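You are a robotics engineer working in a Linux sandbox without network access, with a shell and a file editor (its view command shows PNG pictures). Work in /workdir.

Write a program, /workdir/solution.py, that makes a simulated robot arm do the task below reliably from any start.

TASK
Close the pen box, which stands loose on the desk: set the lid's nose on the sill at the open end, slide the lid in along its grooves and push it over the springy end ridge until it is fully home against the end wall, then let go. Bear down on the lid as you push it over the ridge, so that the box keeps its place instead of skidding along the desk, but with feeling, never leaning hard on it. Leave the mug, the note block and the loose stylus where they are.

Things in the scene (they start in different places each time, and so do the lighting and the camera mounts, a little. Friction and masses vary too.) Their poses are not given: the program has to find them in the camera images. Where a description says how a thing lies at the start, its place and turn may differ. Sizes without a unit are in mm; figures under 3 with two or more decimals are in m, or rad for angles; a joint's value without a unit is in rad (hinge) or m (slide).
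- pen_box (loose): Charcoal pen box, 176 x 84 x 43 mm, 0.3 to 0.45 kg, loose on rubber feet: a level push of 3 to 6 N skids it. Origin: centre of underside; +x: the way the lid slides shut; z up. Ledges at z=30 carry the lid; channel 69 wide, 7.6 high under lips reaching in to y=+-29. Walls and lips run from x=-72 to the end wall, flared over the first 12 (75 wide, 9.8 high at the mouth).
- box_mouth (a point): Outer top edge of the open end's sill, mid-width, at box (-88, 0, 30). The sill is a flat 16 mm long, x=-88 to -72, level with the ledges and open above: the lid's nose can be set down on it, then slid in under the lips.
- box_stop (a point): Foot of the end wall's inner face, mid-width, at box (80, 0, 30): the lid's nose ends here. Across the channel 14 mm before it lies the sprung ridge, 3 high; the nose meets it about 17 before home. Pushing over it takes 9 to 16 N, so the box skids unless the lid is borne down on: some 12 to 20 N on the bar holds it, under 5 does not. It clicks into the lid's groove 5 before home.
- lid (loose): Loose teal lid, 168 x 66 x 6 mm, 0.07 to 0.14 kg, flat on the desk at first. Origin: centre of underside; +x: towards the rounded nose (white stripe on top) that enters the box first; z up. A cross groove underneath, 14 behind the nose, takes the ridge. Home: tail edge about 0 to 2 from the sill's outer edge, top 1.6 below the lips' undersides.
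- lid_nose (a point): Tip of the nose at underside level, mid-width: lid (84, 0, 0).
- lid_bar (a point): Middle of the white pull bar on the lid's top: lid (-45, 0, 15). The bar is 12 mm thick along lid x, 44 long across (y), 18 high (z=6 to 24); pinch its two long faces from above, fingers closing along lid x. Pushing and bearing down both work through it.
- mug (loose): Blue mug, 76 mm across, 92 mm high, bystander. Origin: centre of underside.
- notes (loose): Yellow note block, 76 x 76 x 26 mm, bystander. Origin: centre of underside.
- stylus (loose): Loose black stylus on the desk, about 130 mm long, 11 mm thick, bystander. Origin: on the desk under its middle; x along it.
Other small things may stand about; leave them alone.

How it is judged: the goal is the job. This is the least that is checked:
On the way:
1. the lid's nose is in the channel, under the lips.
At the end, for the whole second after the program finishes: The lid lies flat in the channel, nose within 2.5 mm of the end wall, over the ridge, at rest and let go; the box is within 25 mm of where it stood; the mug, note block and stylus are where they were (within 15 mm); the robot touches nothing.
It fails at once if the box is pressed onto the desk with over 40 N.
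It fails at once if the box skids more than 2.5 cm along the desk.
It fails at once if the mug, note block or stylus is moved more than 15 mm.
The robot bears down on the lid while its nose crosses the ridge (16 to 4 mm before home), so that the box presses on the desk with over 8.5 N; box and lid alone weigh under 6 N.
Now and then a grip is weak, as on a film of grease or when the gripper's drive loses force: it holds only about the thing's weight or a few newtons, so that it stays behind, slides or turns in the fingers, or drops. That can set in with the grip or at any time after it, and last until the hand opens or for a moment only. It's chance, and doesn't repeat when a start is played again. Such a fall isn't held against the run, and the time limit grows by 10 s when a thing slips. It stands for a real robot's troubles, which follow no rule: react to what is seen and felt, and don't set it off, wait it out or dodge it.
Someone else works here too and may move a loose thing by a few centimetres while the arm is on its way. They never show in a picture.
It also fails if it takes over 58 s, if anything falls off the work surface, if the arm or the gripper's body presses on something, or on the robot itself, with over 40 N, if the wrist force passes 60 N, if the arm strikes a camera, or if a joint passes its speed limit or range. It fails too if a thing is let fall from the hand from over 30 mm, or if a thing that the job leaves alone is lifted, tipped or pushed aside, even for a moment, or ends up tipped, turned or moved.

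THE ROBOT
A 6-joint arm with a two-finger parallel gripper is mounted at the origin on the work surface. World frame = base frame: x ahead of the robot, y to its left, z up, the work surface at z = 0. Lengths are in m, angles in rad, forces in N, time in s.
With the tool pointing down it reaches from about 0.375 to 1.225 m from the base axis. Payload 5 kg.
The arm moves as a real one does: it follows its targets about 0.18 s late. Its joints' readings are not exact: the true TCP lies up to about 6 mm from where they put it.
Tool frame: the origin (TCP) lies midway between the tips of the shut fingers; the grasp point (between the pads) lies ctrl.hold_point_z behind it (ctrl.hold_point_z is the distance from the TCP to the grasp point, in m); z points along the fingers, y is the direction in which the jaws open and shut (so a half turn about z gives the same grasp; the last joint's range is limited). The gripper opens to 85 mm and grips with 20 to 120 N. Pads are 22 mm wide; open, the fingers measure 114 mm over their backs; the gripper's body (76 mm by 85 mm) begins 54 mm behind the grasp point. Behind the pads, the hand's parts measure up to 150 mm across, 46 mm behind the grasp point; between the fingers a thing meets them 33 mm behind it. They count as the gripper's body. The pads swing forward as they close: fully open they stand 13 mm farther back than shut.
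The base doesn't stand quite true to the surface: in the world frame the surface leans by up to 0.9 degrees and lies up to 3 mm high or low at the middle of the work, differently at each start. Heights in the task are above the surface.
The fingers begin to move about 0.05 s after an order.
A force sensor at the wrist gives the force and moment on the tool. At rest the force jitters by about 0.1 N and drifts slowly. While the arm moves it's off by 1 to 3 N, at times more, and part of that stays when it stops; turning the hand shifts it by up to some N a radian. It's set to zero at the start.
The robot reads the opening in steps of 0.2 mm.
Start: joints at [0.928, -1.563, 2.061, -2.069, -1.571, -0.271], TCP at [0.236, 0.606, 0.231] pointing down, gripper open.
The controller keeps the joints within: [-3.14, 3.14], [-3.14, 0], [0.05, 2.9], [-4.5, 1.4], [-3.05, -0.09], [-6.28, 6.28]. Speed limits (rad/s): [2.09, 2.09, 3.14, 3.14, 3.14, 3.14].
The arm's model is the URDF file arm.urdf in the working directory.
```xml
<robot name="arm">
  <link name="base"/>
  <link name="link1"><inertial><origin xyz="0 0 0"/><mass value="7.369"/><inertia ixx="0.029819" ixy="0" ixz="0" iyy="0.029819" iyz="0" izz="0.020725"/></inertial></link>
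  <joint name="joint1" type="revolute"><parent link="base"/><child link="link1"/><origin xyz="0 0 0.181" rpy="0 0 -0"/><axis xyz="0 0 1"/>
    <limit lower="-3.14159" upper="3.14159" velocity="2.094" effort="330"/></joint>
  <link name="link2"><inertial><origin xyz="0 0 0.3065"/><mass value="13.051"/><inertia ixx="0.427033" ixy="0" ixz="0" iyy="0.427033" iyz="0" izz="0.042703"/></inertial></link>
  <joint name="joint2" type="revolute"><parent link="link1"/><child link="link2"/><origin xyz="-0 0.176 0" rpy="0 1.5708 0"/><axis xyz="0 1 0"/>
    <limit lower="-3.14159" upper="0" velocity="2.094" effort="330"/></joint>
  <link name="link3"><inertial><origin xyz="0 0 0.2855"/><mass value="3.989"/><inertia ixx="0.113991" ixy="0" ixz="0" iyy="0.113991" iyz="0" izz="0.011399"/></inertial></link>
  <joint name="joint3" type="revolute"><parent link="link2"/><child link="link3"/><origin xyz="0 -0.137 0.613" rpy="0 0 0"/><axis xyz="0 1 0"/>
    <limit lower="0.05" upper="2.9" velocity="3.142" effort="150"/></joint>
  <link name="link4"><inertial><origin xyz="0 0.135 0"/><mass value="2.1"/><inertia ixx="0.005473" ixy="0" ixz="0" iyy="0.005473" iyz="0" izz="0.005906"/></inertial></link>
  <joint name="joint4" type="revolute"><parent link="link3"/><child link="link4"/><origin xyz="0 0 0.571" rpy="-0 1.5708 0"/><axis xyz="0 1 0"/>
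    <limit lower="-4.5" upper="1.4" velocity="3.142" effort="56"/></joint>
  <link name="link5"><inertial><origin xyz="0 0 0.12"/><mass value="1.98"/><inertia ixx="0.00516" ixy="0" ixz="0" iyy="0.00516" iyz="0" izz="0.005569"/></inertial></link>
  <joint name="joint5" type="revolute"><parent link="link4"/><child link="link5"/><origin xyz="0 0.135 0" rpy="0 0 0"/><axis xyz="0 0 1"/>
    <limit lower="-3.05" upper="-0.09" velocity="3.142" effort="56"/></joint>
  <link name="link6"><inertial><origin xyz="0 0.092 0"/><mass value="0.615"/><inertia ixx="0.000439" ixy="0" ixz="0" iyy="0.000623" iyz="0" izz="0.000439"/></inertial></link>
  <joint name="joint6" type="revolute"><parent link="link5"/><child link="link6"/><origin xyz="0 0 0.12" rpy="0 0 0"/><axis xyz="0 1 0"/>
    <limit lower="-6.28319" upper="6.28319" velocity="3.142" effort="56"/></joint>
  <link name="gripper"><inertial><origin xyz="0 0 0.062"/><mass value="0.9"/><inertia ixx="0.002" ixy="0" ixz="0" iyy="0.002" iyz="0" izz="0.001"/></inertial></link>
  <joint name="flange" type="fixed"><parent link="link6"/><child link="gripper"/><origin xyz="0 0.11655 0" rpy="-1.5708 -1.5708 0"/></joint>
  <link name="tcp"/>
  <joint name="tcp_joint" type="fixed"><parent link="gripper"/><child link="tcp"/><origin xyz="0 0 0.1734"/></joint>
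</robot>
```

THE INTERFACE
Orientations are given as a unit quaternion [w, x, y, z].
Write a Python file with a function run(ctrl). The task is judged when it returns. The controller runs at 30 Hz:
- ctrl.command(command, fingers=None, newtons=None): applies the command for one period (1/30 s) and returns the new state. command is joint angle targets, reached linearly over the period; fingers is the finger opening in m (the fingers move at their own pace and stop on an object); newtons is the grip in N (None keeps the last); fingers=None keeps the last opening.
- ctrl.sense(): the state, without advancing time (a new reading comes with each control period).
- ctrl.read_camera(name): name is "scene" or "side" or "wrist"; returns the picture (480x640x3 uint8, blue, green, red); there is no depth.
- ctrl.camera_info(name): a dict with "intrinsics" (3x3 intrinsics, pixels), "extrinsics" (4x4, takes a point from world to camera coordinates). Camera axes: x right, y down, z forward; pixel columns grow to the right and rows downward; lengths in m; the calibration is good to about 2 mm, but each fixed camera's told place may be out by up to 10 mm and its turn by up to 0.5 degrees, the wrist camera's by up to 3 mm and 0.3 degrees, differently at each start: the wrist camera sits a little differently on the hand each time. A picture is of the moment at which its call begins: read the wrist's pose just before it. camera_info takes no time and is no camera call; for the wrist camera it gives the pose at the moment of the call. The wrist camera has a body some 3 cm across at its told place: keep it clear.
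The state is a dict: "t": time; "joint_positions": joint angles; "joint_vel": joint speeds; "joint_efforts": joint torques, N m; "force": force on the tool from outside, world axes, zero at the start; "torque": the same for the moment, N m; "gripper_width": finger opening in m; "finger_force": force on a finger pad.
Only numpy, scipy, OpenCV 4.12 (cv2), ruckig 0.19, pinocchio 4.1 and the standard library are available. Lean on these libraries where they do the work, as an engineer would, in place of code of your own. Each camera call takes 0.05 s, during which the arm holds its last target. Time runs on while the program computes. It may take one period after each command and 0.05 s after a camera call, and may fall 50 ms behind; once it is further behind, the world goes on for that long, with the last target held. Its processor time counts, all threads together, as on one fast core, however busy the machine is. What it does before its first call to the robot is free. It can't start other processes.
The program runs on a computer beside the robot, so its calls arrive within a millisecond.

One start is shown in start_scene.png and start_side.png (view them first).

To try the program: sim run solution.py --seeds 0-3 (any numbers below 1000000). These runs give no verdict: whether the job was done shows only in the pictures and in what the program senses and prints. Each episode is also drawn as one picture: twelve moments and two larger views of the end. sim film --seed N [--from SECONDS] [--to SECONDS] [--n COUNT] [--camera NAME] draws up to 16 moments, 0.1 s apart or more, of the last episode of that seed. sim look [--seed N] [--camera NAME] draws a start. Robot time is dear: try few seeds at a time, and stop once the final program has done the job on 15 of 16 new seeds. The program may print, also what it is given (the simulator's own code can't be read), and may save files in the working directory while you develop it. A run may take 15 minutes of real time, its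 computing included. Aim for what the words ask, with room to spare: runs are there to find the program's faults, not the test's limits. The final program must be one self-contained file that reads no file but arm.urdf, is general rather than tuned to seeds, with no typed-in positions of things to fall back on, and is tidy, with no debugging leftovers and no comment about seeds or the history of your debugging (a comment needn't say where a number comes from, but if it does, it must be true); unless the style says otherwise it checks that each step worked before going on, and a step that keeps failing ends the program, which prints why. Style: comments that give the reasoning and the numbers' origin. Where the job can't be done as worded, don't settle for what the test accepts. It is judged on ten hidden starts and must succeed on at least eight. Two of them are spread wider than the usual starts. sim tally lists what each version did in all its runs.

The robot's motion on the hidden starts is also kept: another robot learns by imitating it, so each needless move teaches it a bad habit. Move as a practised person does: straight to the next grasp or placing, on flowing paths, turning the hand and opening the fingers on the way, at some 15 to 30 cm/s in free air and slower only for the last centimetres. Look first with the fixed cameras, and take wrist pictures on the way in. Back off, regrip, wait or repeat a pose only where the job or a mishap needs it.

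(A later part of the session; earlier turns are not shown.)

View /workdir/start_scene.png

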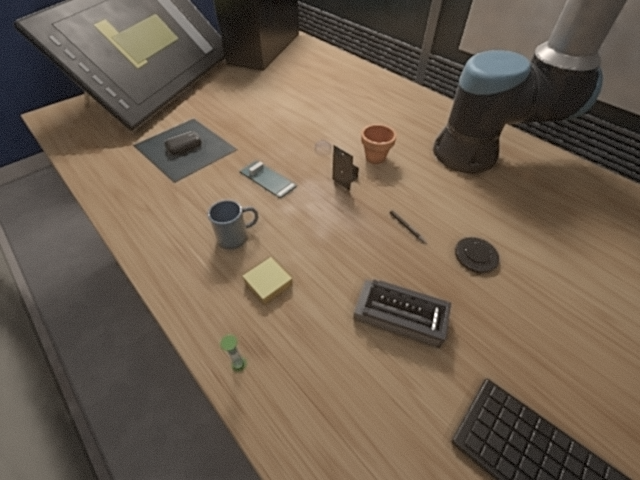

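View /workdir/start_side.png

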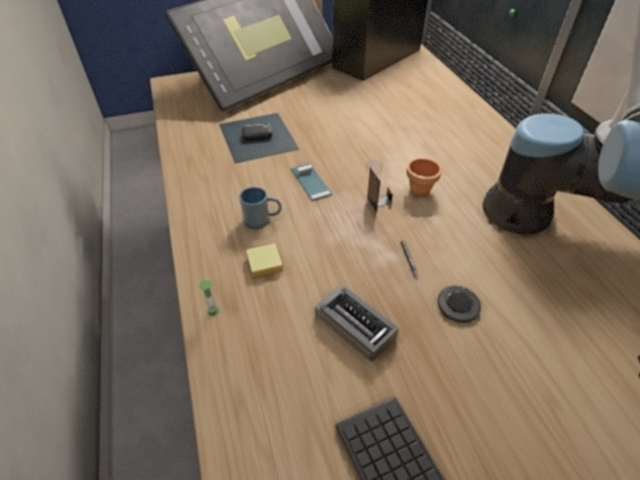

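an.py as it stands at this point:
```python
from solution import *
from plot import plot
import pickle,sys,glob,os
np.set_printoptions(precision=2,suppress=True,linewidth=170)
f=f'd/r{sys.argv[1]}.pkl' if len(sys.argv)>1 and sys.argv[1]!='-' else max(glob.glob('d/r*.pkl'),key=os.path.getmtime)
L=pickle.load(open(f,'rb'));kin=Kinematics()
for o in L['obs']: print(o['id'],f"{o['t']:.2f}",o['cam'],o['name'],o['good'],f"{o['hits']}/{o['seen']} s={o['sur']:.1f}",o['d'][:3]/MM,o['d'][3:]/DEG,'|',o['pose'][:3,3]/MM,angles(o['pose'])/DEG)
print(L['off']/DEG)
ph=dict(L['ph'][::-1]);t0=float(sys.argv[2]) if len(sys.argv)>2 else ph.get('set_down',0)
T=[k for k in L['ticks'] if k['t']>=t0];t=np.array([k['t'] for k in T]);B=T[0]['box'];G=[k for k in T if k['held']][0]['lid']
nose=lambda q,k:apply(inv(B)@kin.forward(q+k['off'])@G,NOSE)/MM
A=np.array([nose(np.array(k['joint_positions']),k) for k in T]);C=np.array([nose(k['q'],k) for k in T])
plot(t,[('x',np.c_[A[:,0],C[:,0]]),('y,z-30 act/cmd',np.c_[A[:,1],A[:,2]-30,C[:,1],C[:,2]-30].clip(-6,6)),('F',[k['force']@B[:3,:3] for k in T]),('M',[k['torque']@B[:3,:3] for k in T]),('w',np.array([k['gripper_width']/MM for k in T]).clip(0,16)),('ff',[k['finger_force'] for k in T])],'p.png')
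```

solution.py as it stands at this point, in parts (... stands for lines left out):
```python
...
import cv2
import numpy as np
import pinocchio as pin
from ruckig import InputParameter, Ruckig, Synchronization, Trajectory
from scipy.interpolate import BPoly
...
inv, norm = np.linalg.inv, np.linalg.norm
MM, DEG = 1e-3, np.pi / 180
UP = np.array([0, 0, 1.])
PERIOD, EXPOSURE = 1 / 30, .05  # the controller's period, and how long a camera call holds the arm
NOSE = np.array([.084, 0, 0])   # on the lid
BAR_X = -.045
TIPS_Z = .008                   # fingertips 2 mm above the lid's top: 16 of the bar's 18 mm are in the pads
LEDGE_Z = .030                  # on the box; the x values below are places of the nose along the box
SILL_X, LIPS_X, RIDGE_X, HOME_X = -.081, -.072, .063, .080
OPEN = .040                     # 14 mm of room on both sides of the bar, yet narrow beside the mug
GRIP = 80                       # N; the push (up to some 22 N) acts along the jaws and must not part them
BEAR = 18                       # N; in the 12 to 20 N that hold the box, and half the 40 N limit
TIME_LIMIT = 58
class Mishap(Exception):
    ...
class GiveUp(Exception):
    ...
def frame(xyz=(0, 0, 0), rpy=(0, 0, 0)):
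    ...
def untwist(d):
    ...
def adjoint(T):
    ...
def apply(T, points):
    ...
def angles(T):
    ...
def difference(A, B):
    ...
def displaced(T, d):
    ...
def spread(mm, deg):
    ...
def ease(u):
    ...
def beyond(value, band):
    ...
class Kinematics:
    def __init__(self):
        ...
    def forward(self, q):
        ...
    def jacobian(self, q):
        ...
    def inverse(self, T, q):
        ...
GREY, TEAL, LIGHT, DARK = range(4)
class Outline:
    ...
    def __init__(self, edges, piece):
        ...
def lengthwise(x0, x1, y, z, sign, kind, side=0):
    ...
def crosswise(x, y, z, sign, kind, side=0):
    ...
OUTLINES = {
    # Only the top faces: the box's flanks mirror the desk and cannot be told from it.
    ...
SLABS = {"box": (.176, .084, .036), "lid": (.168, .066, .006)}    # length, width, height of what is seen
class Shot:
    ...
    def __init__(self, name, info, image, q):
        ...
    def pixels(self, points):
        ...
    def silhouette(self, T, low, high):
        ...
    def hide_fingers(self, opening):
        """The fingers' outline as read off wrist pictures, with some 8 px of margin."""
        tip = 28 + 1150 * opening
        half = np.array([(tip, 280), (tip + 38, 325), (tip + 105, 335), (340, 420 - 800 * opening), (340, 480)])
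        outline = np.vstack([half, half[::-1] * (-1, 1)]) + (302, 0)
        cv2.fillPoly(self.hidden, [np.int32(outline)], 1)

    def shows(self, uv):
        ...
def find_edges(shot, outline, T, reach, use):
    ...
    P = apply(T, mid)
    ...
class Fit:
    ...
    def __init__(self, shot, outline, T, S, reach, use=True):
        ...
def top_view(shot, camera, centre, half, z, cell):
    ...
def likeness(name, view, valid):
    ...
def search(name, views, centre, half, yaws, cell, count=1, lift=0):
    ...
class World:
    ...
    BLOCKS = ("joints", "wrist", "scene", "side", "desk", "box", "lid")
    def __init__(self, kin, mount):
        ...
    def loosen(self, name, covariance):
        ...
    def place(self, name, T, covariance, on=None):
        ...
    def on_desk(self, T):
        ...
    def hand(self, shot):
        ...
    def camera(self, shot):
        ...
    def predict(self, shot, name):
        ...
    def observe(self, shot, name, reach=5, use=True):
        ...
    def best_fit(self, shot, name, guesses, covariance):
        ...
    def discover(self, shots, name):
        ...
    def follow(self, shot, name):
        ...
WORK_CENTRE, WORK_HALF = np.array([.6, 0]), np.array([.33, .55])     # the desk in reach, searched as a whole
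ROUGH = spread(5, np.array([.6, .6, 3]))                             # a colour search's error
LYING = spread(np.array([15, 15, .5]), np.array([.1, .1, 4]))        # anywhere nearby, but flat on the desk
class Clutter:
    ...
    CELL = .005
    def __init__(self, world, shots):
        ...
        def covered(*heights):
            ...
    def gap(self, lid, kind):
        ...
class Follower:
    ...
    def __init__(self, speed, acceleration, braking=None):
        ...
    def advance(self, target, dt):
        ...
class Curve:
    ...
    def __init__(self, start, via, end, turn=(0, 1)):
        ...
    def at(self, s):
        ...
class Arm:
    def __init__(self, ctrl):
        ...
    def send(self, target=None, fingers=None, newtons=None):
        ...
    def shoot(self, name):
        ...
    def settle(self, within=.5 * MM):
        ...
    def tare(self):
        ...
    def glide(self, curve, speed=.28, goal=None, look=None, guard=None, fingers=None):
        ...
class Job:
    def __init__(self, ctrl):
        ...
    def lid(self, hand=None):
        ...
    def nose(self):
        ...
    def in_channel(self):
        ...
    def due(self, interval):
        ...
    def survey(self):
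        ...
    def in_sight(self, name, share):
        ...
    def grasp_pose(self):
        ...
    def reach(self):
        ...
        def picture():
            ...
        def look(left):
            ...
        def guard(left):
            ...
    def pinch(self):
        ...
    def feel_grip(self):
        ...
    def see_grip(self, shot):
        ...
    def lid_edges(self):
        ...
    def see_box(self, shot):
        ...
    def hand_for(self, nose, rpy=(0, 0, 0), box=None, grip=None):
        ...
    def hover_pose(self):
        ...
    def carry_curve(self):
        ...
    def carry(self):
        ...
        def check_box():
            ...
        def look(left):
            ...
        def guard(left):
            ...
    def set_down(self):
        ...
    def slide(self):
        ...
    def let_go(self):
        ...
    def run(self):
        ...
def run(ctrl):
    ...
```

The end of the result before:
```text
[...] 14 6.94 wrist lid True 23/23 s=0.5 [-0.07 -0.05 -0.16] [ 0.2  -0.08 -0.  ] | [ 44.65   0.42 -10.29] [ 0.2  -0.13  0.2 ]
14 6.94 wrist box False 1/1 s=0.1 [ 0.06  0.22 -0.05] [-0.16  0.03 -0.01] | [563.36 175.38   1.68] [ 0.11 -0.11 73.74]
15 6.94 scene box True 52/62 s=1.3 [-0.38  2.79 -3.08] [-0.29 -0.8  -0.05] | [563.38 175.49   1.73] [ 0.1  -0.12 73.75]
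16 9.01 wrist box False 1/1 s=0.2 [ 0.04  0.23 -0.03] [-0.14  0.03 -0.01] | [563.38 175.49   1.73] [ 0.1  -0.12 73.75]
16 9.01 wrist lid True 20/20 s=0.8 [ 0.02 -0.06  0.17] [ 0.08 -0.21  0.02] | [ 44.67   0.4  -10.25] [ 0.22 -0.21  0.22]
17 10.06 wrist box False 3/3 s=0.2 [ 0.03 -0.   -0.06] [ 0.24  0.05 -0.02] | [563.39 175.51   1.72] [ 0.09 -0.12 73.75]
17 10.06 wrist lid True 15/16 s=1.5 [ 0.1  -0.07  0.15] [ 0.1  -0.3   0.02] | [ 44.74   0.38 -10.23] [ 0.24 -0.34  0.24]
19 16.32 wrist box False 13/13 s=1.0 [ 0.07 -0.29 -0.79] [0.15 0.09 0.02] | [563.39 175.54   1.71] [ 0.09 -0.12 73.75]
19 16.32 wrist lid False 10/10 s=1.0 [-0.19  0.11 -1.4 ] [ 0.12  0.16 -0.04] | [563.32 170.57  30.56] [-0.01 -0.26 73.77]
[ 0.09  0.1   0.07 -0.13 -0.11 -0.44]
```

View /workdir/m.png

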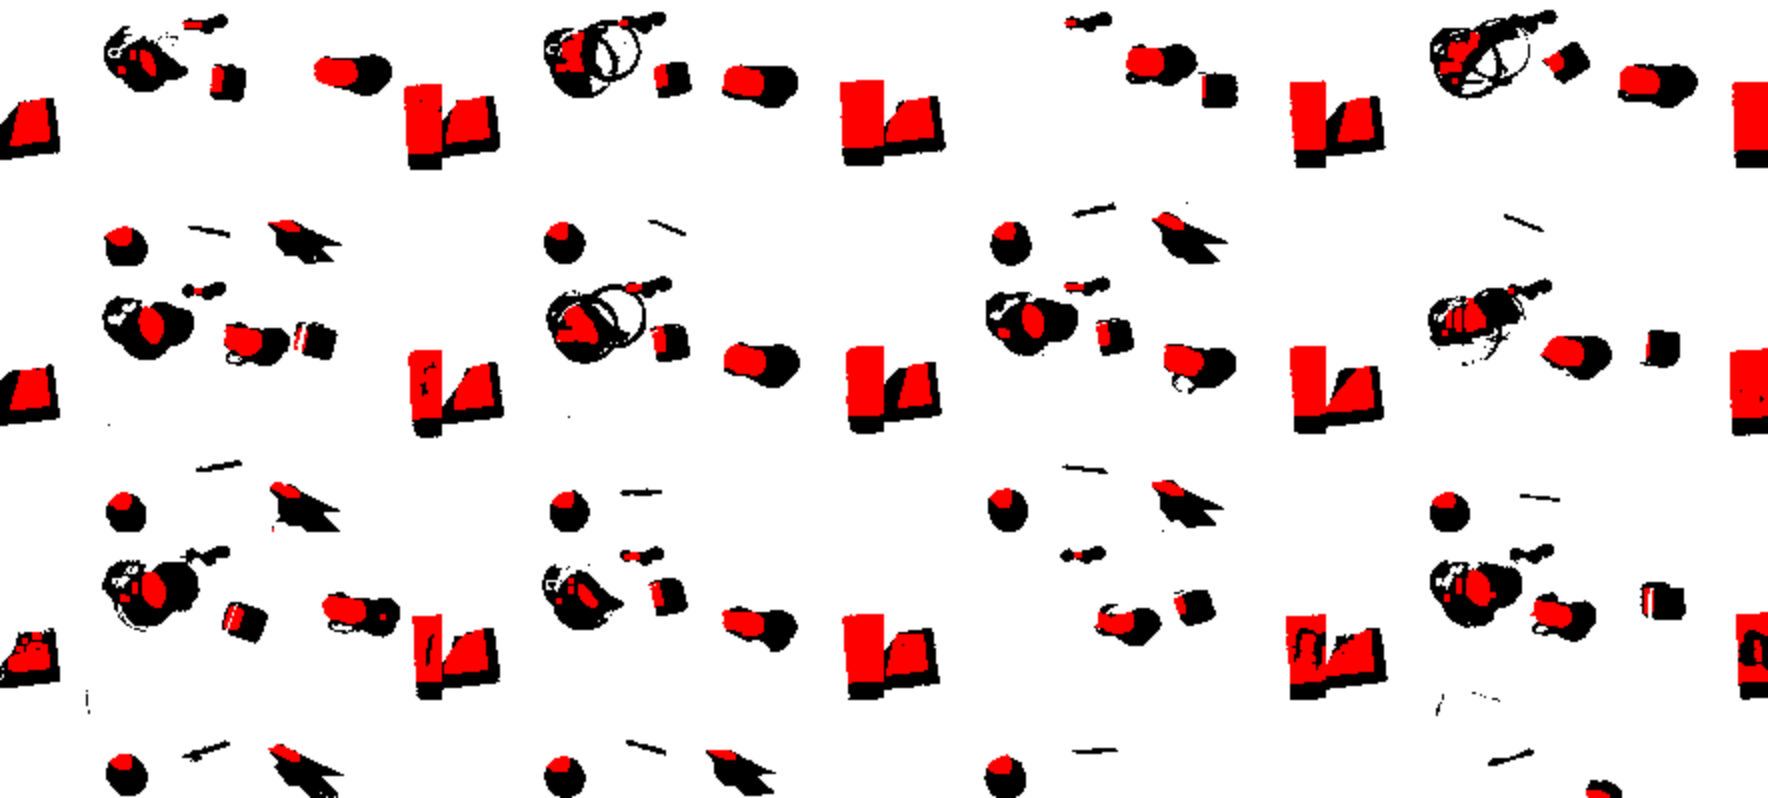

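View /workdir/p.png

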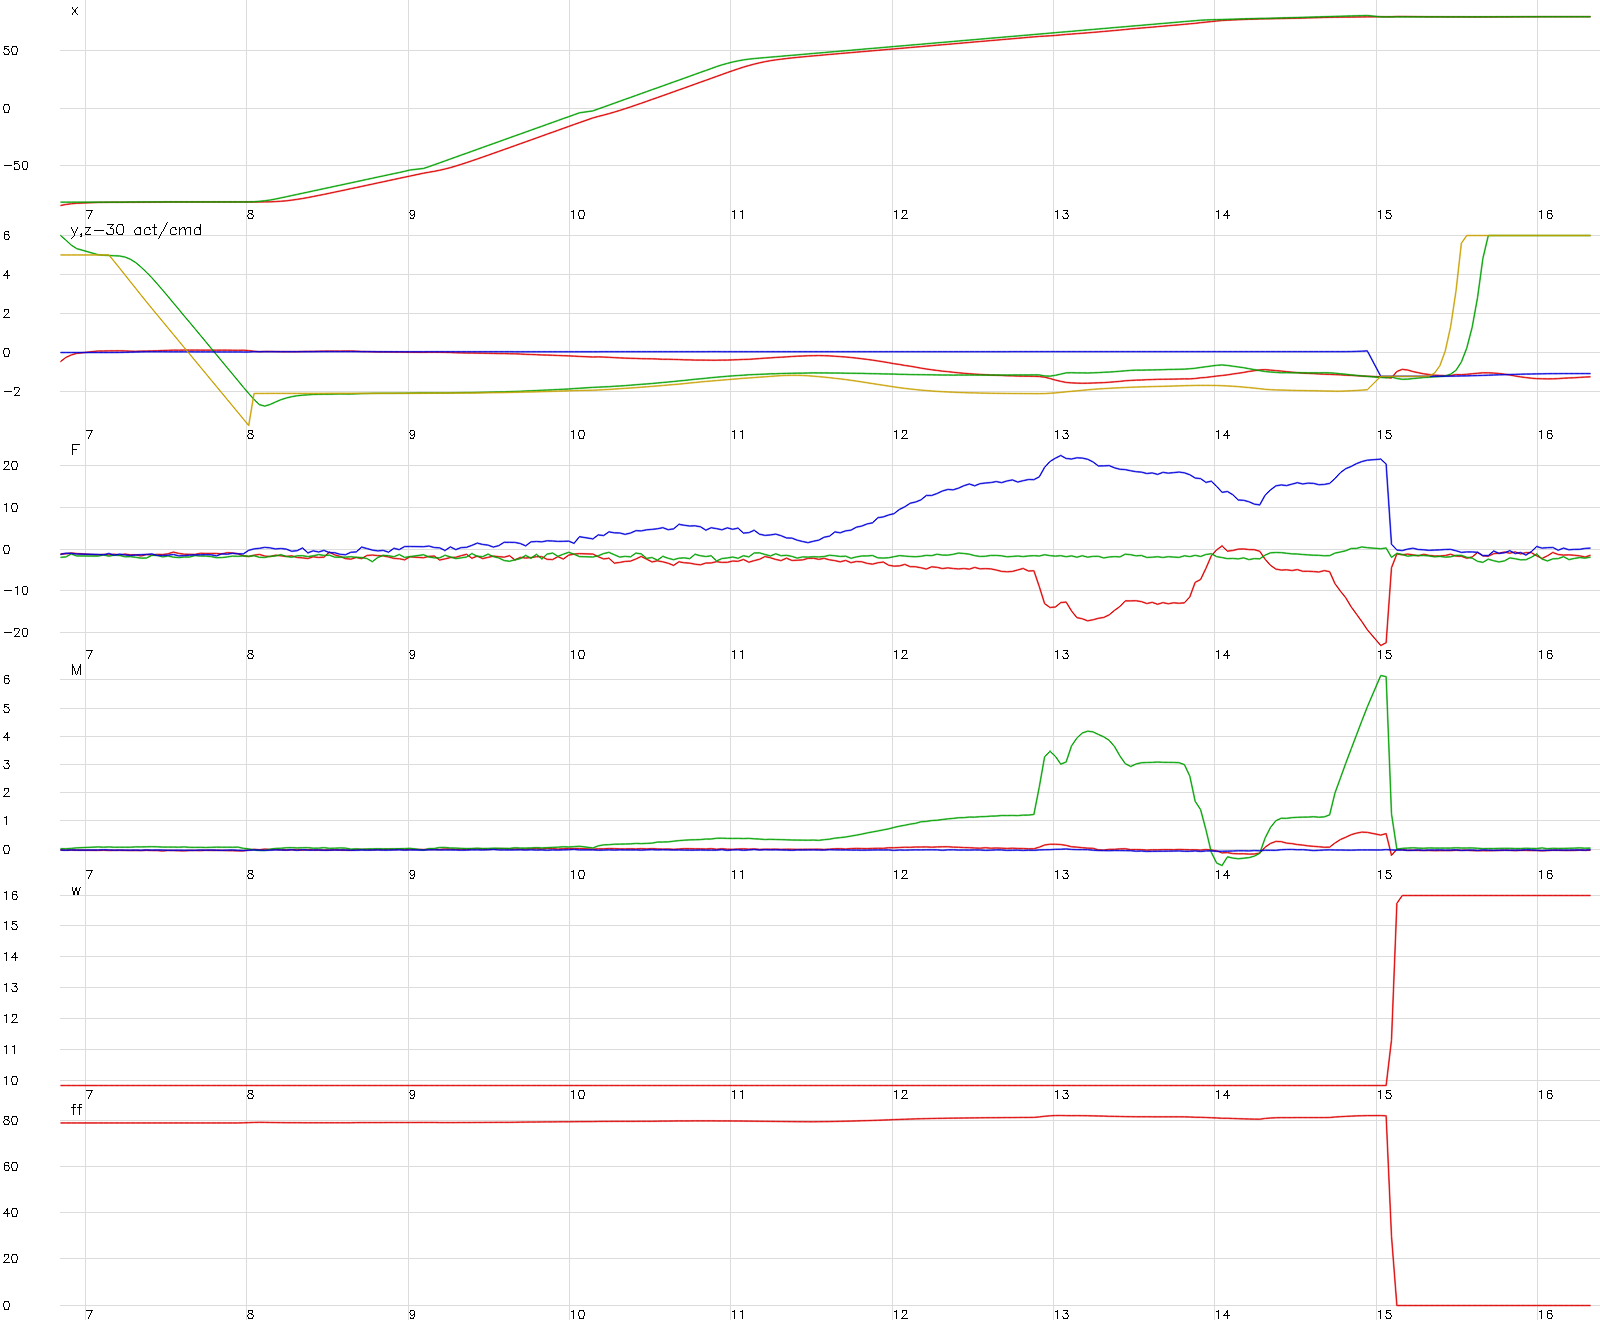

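```bash
cd /workdir; cat > ov.py <<'E'
from solution import *
import pickle,sys,glob,os
f=f'd/r{sys.argv[1]}.pkl' if len(sys.argv)>1 and sys.argv[1]!='-' else max(glob.glob('d/r*.pkl'),key=os.path.getmtime)
L=pickle.load(open(f,'rb'));ims=[]
ids=[int(a) for a in sys.argv[2:]] or [i for i,s in enumerate(L['shots']) if s['name']=='wrist'][1:]
for i in ids:
    S=L['shots'][i];s=Shot(S['name'],dict(intrinsics=S['K'],extrinsics=inv(S['told'])),S['image'],S['q']);im=S['image'].copy()
    for o in {o['name']:o for o in L['obs'] if o['id']==i}.values():
        s.hidden=np.unpackbits(o['hidden']).reshape(480,640);ol=OUTLINES[o['name']]
        cv2.drawContours(im,cv2.findContours(s.hidden,0,2)[0],-1,(255,128,0))
        seen,found,off,J=find_edges(s,ol,o['T'],2,o['use'])
        a=s.pixels(apply(o['T'],ol.mid-ol.along*.3))[seen];b=s.pixels(apply(o['T'],ol.mid+ol.along*.3))[seen]
        for p,q,r,fo in zip(a,b,off,found): cv2.line(im,tuple(np.int32(p*16).tolist()),tuple(np.int32(q*16).tolist()),(0,255,0) if fo and abs(r)<1 else (0,0,255),1,cv2.LINE_AA,4)
    cv2.putText(im,f"{i} t={S['t']:.2f}",(5,20),0,.7,(255,255,255),2);ims.append(im[:420])
while len(ims)%3: ims.append(ims[0]*0)
cv2.imwrite('m.png',np.vstack([np.hstack(ims[i:i+3]) for i in range(0,len(ims),3)]))
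E
python ov.py
```

View /workdir/m.png

View /workdir/pics/film_14_0.png

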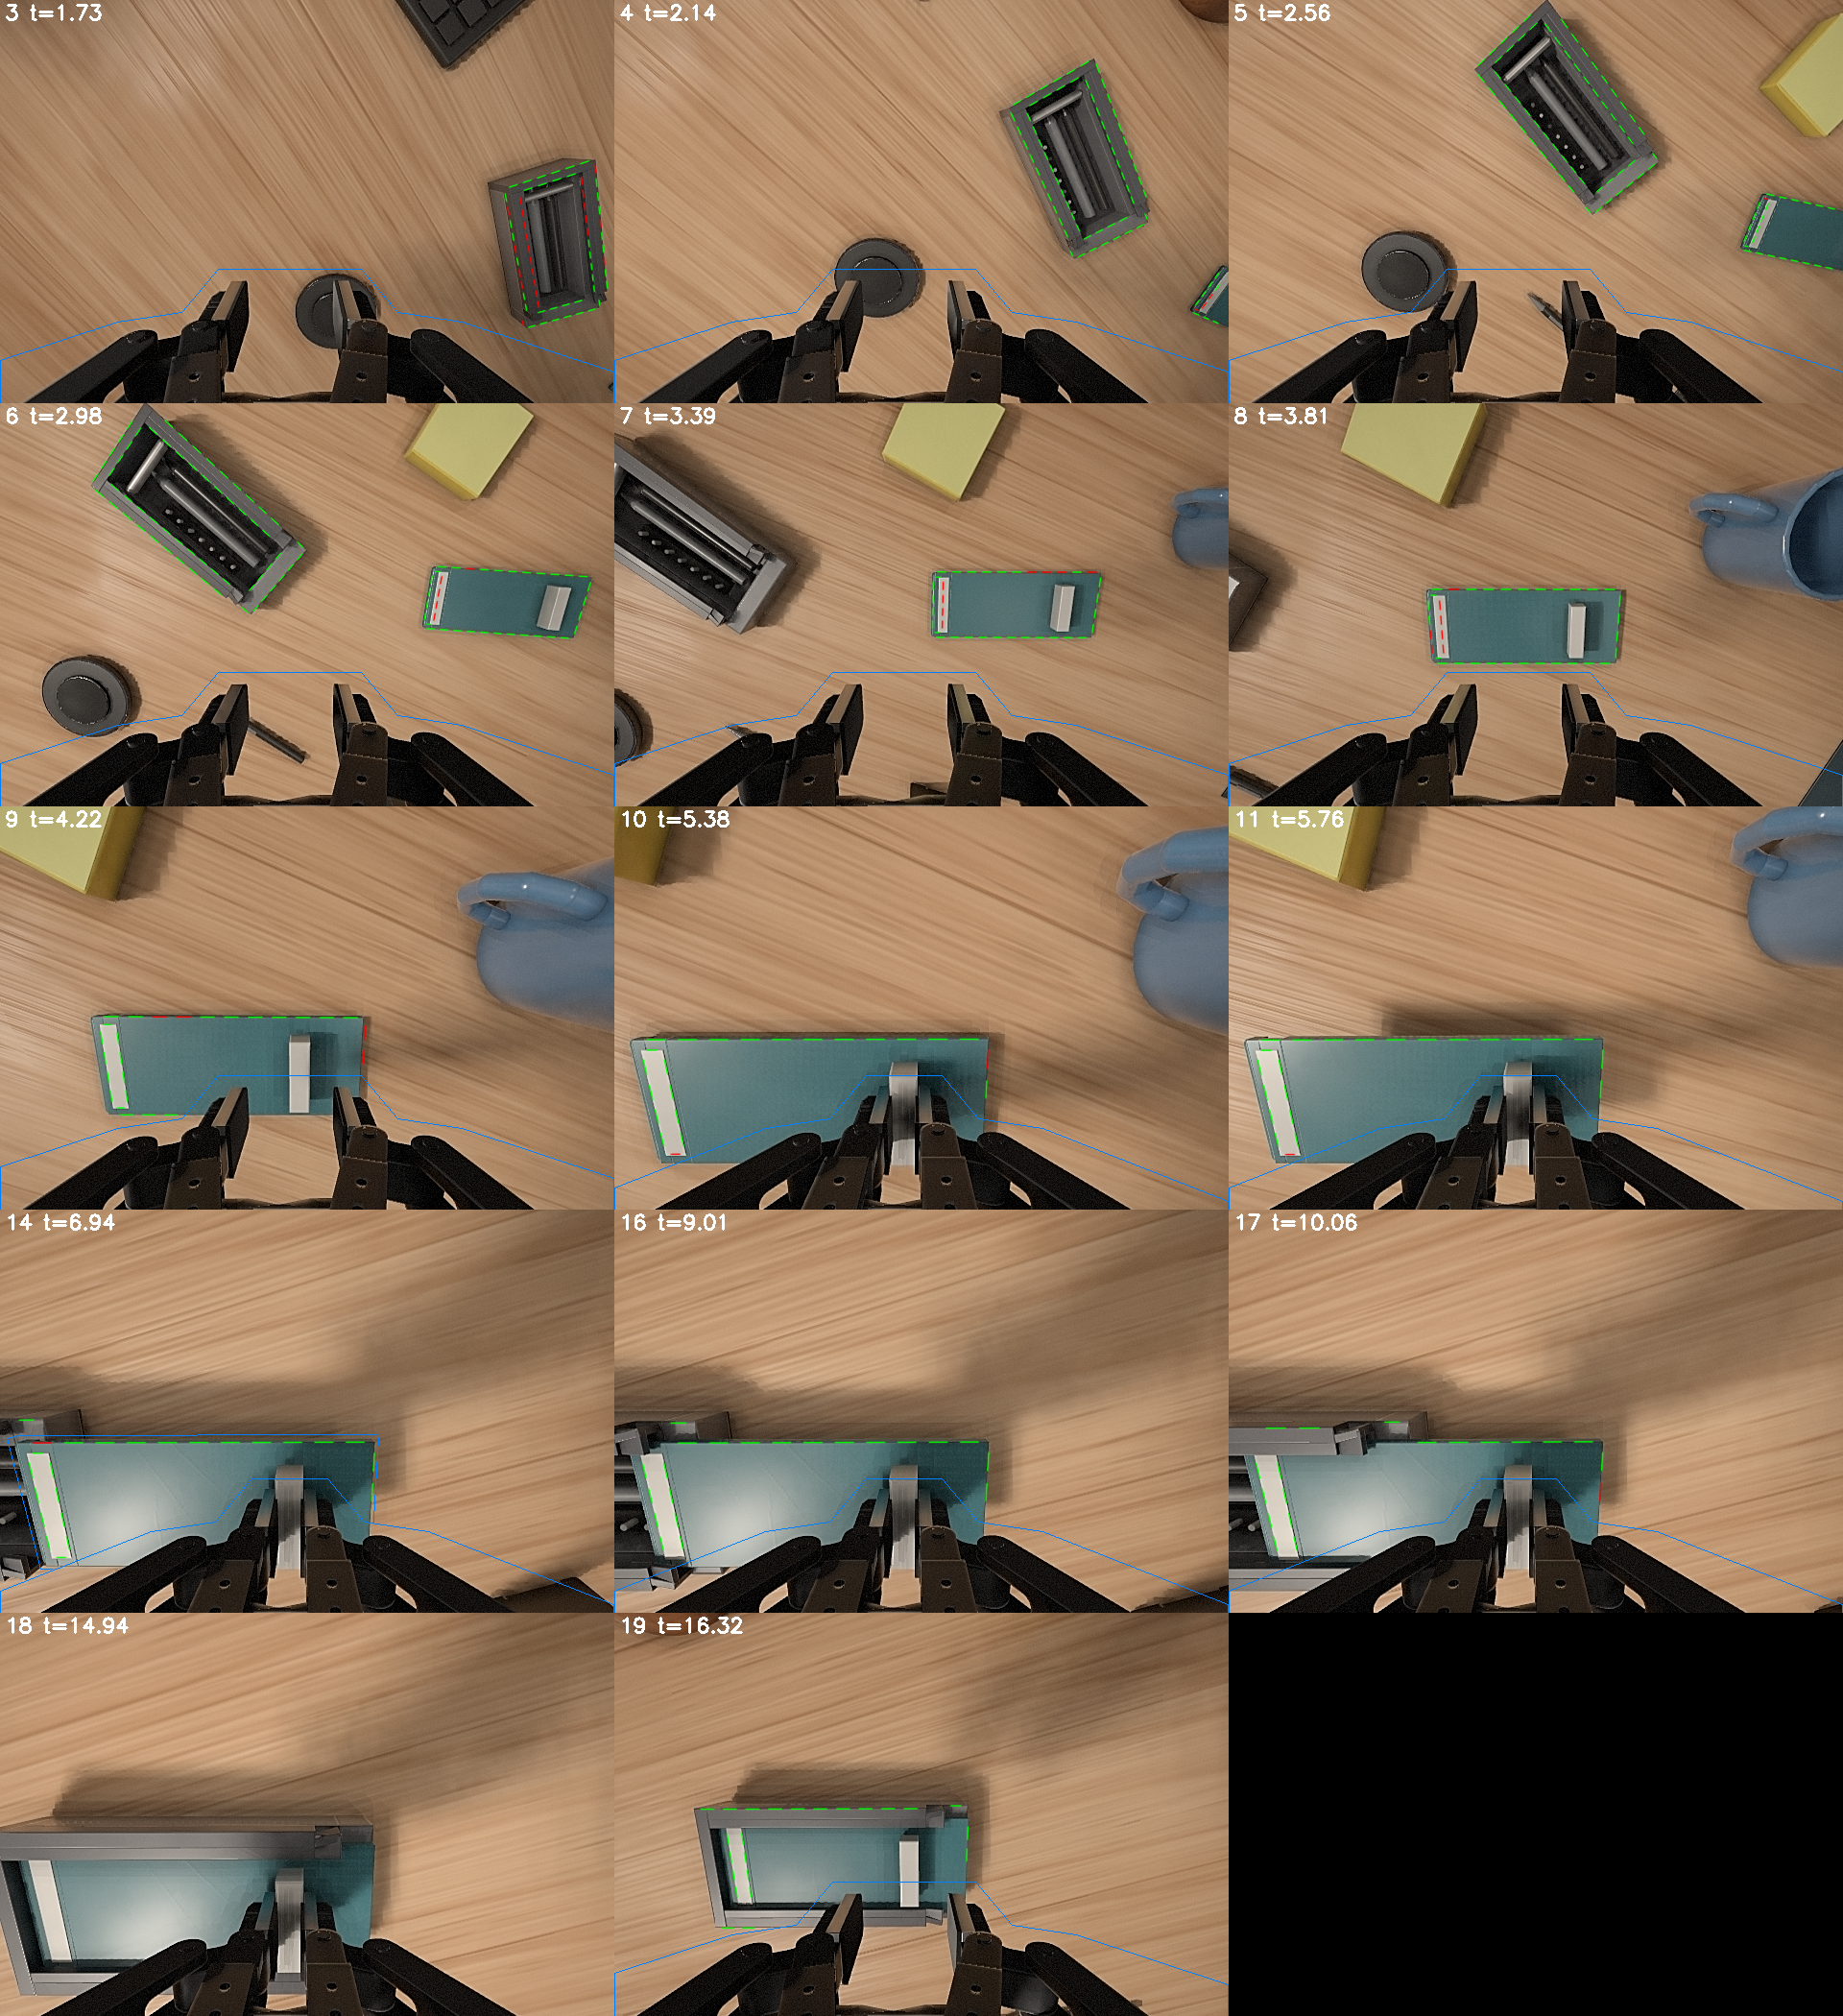

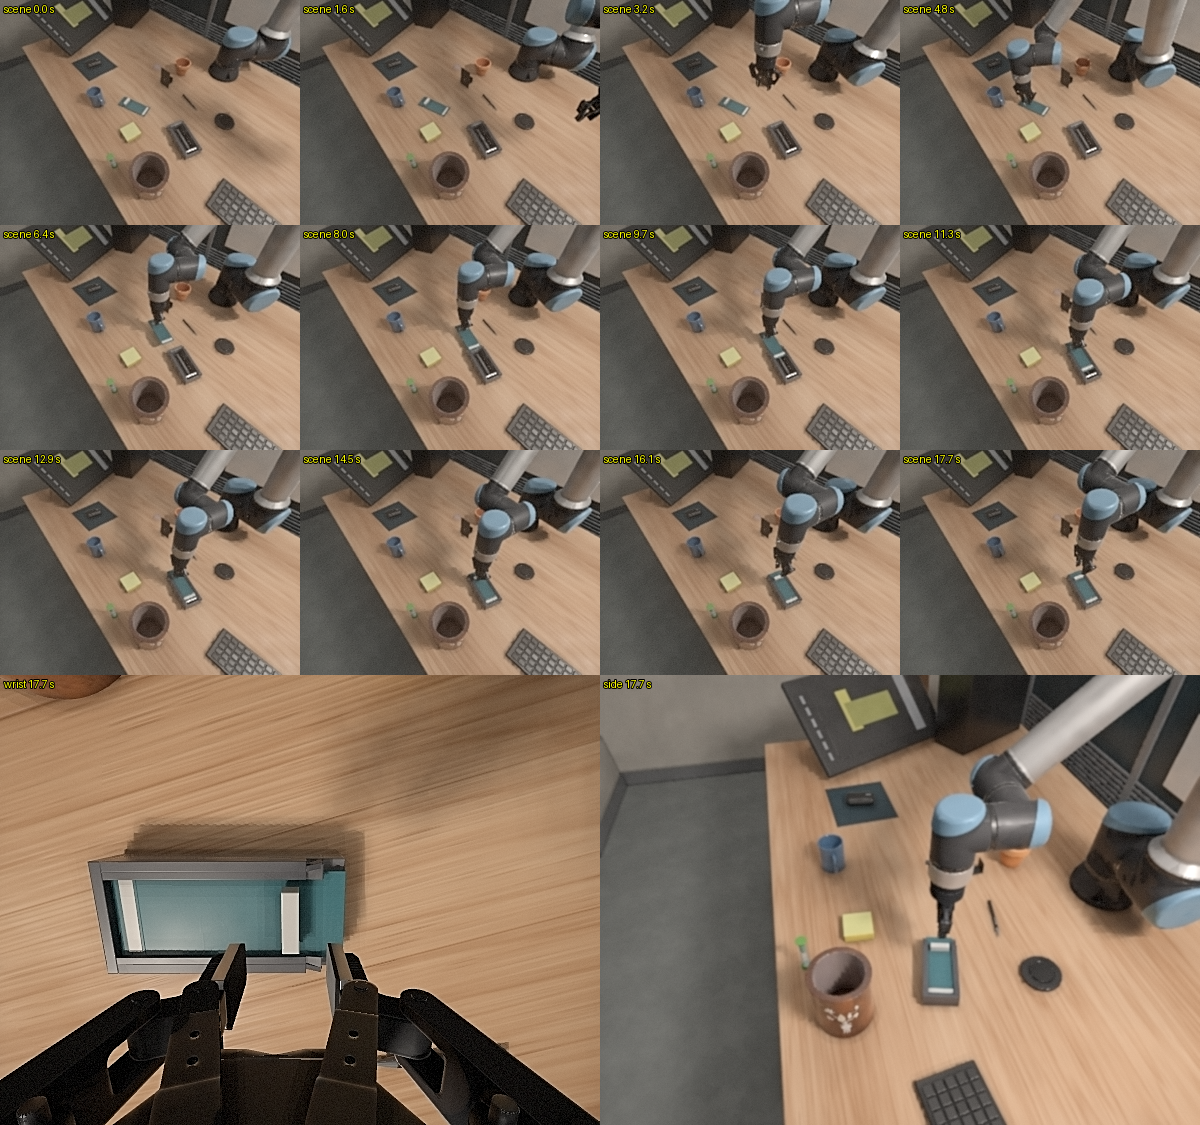

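```bash
cd /workdir; python - <<'E'
s=open('solution.py').read()
s=s.replace('''        half = np.array([(tip, 280), (tip + 38, 325), (tip + 105, 335), (340, 420 - 800 * opening), (340, 480)])
''','''        knuckle = 104 + 1600 * opening
        half = np.array([(tip, 280), (tip + 38, 325), (knuckle, 335), (340, 335 + .62 * (340 - knuckle)), (340, 480)])
''')
open('solution.py','w').write(s)
E
cat > ba.py <<'E'
from solution import *
import pickle,sys
from scipy.optimize import least_squares
np.set_printoptions(precision=2,suppress=True,linewidth=190)
kin=Kinematics()
L=pickle.load(open('d/r902776.pkl','rb'));l,p=pickle.load(open('d/s1.pkl','rb'))
S0=L['shots'][0];mount=inv(kin.forward(S0['q']))@S0['told']
shots=[]
tk=L['ticks']
for S in L['shots'][3:10]:
    s=Shot('wrist',dict(intrinsics=S['K'],extrinsics=inv(S['told'])),S['image'],S['q']);s.hide_fingers(S['width']);s.v=np.array([k for k in tk if k['t']<=S['t']][-1]['joint_vel']);shots.append(s)
for im,i,st in p[1:]:
    s=Shot('wrist',i,im,np.array(st['joint_positions']));s.hide_fingers(st['gripper_width']);s.v=np.array(st['joint_vel']);shots.append(s)
X0={'box':frame((.561,.174,.002),(0,0,73.1*DEG)),'lid':frame((.617,-.140,0),(0,0,110.9*DEG))}
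data=[]
for k,s in enumerate(shots):
  for n in X0:
    ol=OUTLINES[n];f=max((Fit(s,ol,inv(s.told)@X0[n]@frame((dx,0,0)),spread(4,np.array([1,1,1])),8) for dx in(0,-.004,.004)),key=lambda f:f.hits)
    if f.good and f.hits>.75*f.seen:
        seen,found,off,J=find_edges(s,ol,f.pose,2,True);W=s.told@f.pose
        print(k,n,f.hits,f.seen,W[:3,3]/MM,angles(W)/DEG,norm(s.v).round(2))
        ray=inv(f.pose)[:3,3]-ol.mid;mid=ol.mid-np.outer(((ray*ol.out).sum(1)/norm(ray,axis=1)>.45)*ol.side,UP)
        uv=s.pixels(apply(f.pose,mid));al=s.pixels(apply(f.pose,mid+ol.along/2))-uv;nr=al[:,::-1]*(1,-1)/norm(al,axis=1,keepdims=True)
        nr*=np.sign(((s.pixels(apply(f.pose,mid+ol.out*MM))-uv)*nr).sum(1,keepdims=True))
        idx=np.flatnonzero(seen)[found];data.append((s,n,idx,mid[idx],uv[idx]+nr[idx]*off[found,None],nr[idx]))
keys={};G={}
for n in X0:
    ol=OUTLINES[n];G[n]=np.array([keys.setdefault((n,'x' if a else 'y',round(m[0]*1e3) if a else round(abs(m[1])*1e3),round(m[2]*1e3)),len(keys)) for m,a in zip(ol.mid,ol.across)])
def res(x,sig):
    x0=x;x=x*sig;r=[]
    for s,n,idx,mid,uv,nr in data:
        cam=kin.forward(s.q+x[:6]-s.v*x[24])@mount@untwist(x[6:12]);X=X0[n]@untwist(x[12:18] if n=='box' else x[18:24])
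        P=apply(inv(cam)@X,mid+OUTLINES[n].out[idx]*x[30+G[n][idx],None]+np.outer(mid[:,2]>.04,UP)*x[29]);u=P[:,:2]/P[:,2:];u=u*(1+x[25]*(u**2).sum(1,keepdims=True))*(1+x[26])
        r.append(((u*s.K[0,0]+s.K[:2,2]+x[27:29]-uv)*nr).sum(1)/.3)
    return np.r_[np.concatenate(r),x0]
base=np.r_[[.003]*6,[.002]*3,[.003]*3,([.01]*3+[.02]*3)*2]
for nm,ex in [('plain',[0]*6+[0]*len(keys)),('edges',[0]*5+[.001]+[.001]*len(keys)),('lat',[.02,0,0,0,0,.001]+[.001]*len(keys)),('k1',[0,.05,0,0,0,.001]+[.001]*len(keys)),('all',[.02,.05,.02,3,3,.001]+[.001]*len(keys))]:
    sig=np.r_[base,ex];R=least_squares(res,np.zeros(len(sig)),args=(sig,),loss='soft_l1');x=R.x*sig
    print(nm,round(R.cost),len(R.fun),'dq',x[:6]/DEG,'mount',x[6:9]/MM,x[9:12]/DEG,'lat,k1,f',x[24:27]*1e3,x[27:29],'ztop',x[29]/MM);print('   ',{k:round(float(x[30+v])*1e3,2) for k,v in keys.items()}, x[12:15]/MM,x[15:18]/DEG,x[18:21]/MM,x[21:24]/DEG)
E
python ba.py
```

```text
0 box 60 62 [560.7  168.45   3.81] [ 0.46  0.36 73.03] 0.64
1 box 62 62 [560.71 169.8    4.1 ] [ 0.47  0.13 73.  ] 0.61
1 lid 8 8 [ 614.56 -144.07    4.22] [  0.16  -0.2  111.24] 0.61
2 box 60 60 [560.92 171.19   2.34] [ 1.21 -0.07 73.06] 0.56
2 lid 24 24 [ 611.8  -136.47    2.92] [  0.17  -0.36 110.86] 0.56
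3 box 60 60 [561.71 172.93   2.5 ] [ 0.56 -0.66 73.  ] 0.55
3 lid 36 36 [ 615.05 -141.34    3.47] [  0.48  -1.89 110.62] 0.55
4 box 39 39 [561.81 174.83   1.75] [ 1.23  0.17 73.11] 0.6
4 lid 33 36 [ 616.55 -141.2     2.65] [  1.14  -2.2  110.69] 0.6
5 lid 33 36 [ 617.17 -140.02    0.27] [  2.7    0.08 111.26] 0.64
6 lid 25 26 [ 618.3  -139.07   -0.15] [  1.44  -0.84 111.4 ] 0.45
7 box 61 62 [559.72 171.64   4.93] [ 0.19 -0.08 73.13] 0.94
8 box 61 62 [560.29 173.55   3.34] [ 0.23 -0.33 73.04] 0.11
8 lid 18 18 [ 614.19 -141.87    3.44] [ -0.     0.05 111.02] 0.11
9 box 61 62 [560.34 173.52   3.54] [ 0.31 -0.19 73.14] 0.01
9 lid 20 20 [ 614.17 -141.97    3.23] [  0.01   0.03 110.94] 0.01
10 box 60 62 [560.44 173.72   3.14] [ 0.13 -0.44 73.05] 0.4
10 lid 19 20 [ 614.33 -142.05    2.98] [  0.11   0.08 110.97] 0.4
11 box 43 43 [561.43 174.02   3.81] [ 0.45  0.41 73.44] 1.18
11 lid 35 36 [ 614.68 -141.46    0.99] [  0.76  -1.22 110.57] 1.18
12 box 12 12 [561.13 177.65  -0.53] [ 0.28  0.81 72.98] 0.99
12 lid 18 23 [ 617.13 -139.95   -1.85] [  0.3   -0.35 111.45] 0.99
13 lid 26 28 [ 617.63 -139.3    -1.14] [  1.08  -0.98 111.34] 0.14
14 lid 26 30 [ 617.24 -139.43   -0.91] [  1.38  -0.77 111.01] 0.01
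15 lid 26 26 [ 617.9  -139.37   -0.14] [  1.2   -0.97 110.87] 0.0
16 box 12 12 [563.17 176.98  -0.79] [ 0.27  0.3  72.57] 0.0
16 lid 18 20 [ 616.17 -141.62    2.76] [  0.06  -0.16 110.79] 0.0
17 box 34 35 [560.2  174.84   1.95] [ 1.83 -0.36 73.14] 0.0
17 lid 14 14 [ 615.37 -141.61    3.12] [ -0.03   0.14 110.92] 0.0
plain 911 1073 dq [-0.04 -0.   -0.07 -0.18  0.38 -0.53] mount [-2.25 -1.75 -0.19] [-0.02  0.27 -0.15] lat,k1,f [0. 0. 0.] [0. 0.] ztop 0.0
    {('box', 'y', 42, 43): 0.0, ('box', 'y', 29, 43): 0.0, ('box', 'x', 88, 43): 0.0, ('box', 'x', 80, 43): 0.0, ('box', 'x', -88, 30): 0.0, ('box', 'x', -72, 30): 0.0, ('box', 'y', 42, 30): 0.0, ('lid', 'y', 33, 6): 0.0, ('lid', 'x', -84, 6): 0.0, ('lid', 'x', 79, 6): 0.0, ('lid', 'x', 69, 6): 0.0, ('lid', 'y', 28, 6): 0.0} [ 3.63 -2.82  2.59] [ 0.25 -0.17  0.72] [-0.12 -5.41  1.7 ] [ 0.62 -1.26  0.58]
edges 666 1073 dq [-0.05  0.04  0.   -0.21  0.4  -0.55] mount [-2.53 -0.97 -2.23] [-0.    0.32 -0.15] lat,k1,f [ 0. -0.  0.] [ 0. -0.] ztop -0.5198727275764681
    {('box', 'y', 42, 43): -0.18, ('box', 'y', 29, 43): -0.04, ('box', 'x', 88, 43): -0.16, ('box', 'x', 80, 43): -0.01, ('box', 'x', -88, 30): -0.43, ('box', 'x', -72, 30): -0.12, ('box', 'y', 42, 30): -0.52, ('lid', 'y', 33, 6): 0.17, ('lid', 'x', -84, 6): -1.51, ('lid', 'x', 79, 6): -0.74, ('lid', 'x', 69, 6): 0.94, ('lid', 'y', 28, 6): 0.17} [ 3.5  -1.93  4.48] [ 0.32 -0.26  0.74] [ 1.21 -5.15  4.32] [-0.25 -0.3   0.82]
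lat 665 1073 dq [-0.05  0.03  0.02 -0.22  0.4  -0.55] mount [-2.56 -0.94 -2.18] [-0.01  0.32 -0.15] lat,k1,f [ 0.21 -0.   -0.  ] [-0. -0.] ztop -0.5166055477681553
    {('box', 'y', 42, 43): -0.18, ('box', 'y', 29, 43): -0.04, ('box', 'x', 88, 43): -0.18, ('box', 'x', 80, 43): 0.0, ('box', 'x', -88, 30): -0.44, ('box', 'x', -72, 30): -0.12, ('box', 'y', 42, 30): -0.53, ('lid', 'y', 33, 6): 0.17, ('lid', 'x', -84, 6): -1.5, ('lid', 'x', 79, 6): -0.72, ('lid', 'x', 69, 6): 0.92, ('lid', 'y', 28, 6): 0.17} [ 3.52 -1.73  4.42] [ 0.32 -0.25  0.75] [ 1.35 -5.02  4.21] [-0.23 -0.32  0.81]
k1 666 1073 dq [-0.05  0.03  0.   -0.21  0.4  -0.55] mount [-2.53 -0.99 -2.17] [-0.    0.31 -0.15] lat,k1,f [-0.   -0.23 -0.  ] [-0. -0.] ztop -0.5279320650068995
    {('box', 'y', 42, 43): -0.17, ('box', 'y', 29, 43): -0.04, ('box', 'x', 88, 43): -0.16, ('box', 'x', 80, 43): -0.01, ('box', 'x', -88, 30): -0.42, ('box', 'x', -72, 30): -0.13, ('box', 'y', 42, 30): -0.51, ('lid', 'y', 33, 6): 0.17, ('lid', 'x', -84, 6): -1.52, ('lid', 'x', 79, 6): -0.74, ('lid', 'x', 69, 6): 0.94, ('lid', 'y', 28, 6): 0.17} [ 3.53 -1.93  4.53] [ 0.3  -0.27  0.74] [ 1.22 -5.16  4.37] [-0.25 -0.29  0.82]
all 665 1073 dq [-0.05 -0.    0.03 -0.23  0.4  -0.55] mount [-2.58 -1.07 -1.79] [-0.01  0.31 -0.15] lat,k1,f [ 0.22 -0.12 -0.51] [-0.11 -0.08] ztop -0.5248428467570257
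    {('box', 'y', 42, 43): -0.18, ('box', 'y', 29, 43): -0.04, ('box', 'x', 88, 43): -0.17, ('box', 'x', 80, 43): -0.01, ('box', 'x', -88, 30): -0.43, ('box', 'x', -72, 30): -0.12, ('box', 'y', 42, 30): -0.52, ('lid', 'y', 33, 6): 0.17, ('lid', 'x', -84, 6): -1.51, ('lid', 'x', 79, 6): -0.71, ('lid', 'x', 69, 6): 0.91, ('lid', 'y', 28, 6): 0.17} [ 3.55 -1.76  4.4 ] [ 0.3  -0.27  0.75] [ 1.33 -5.05  4.22] [-0.25 -0.3   0.81]
```

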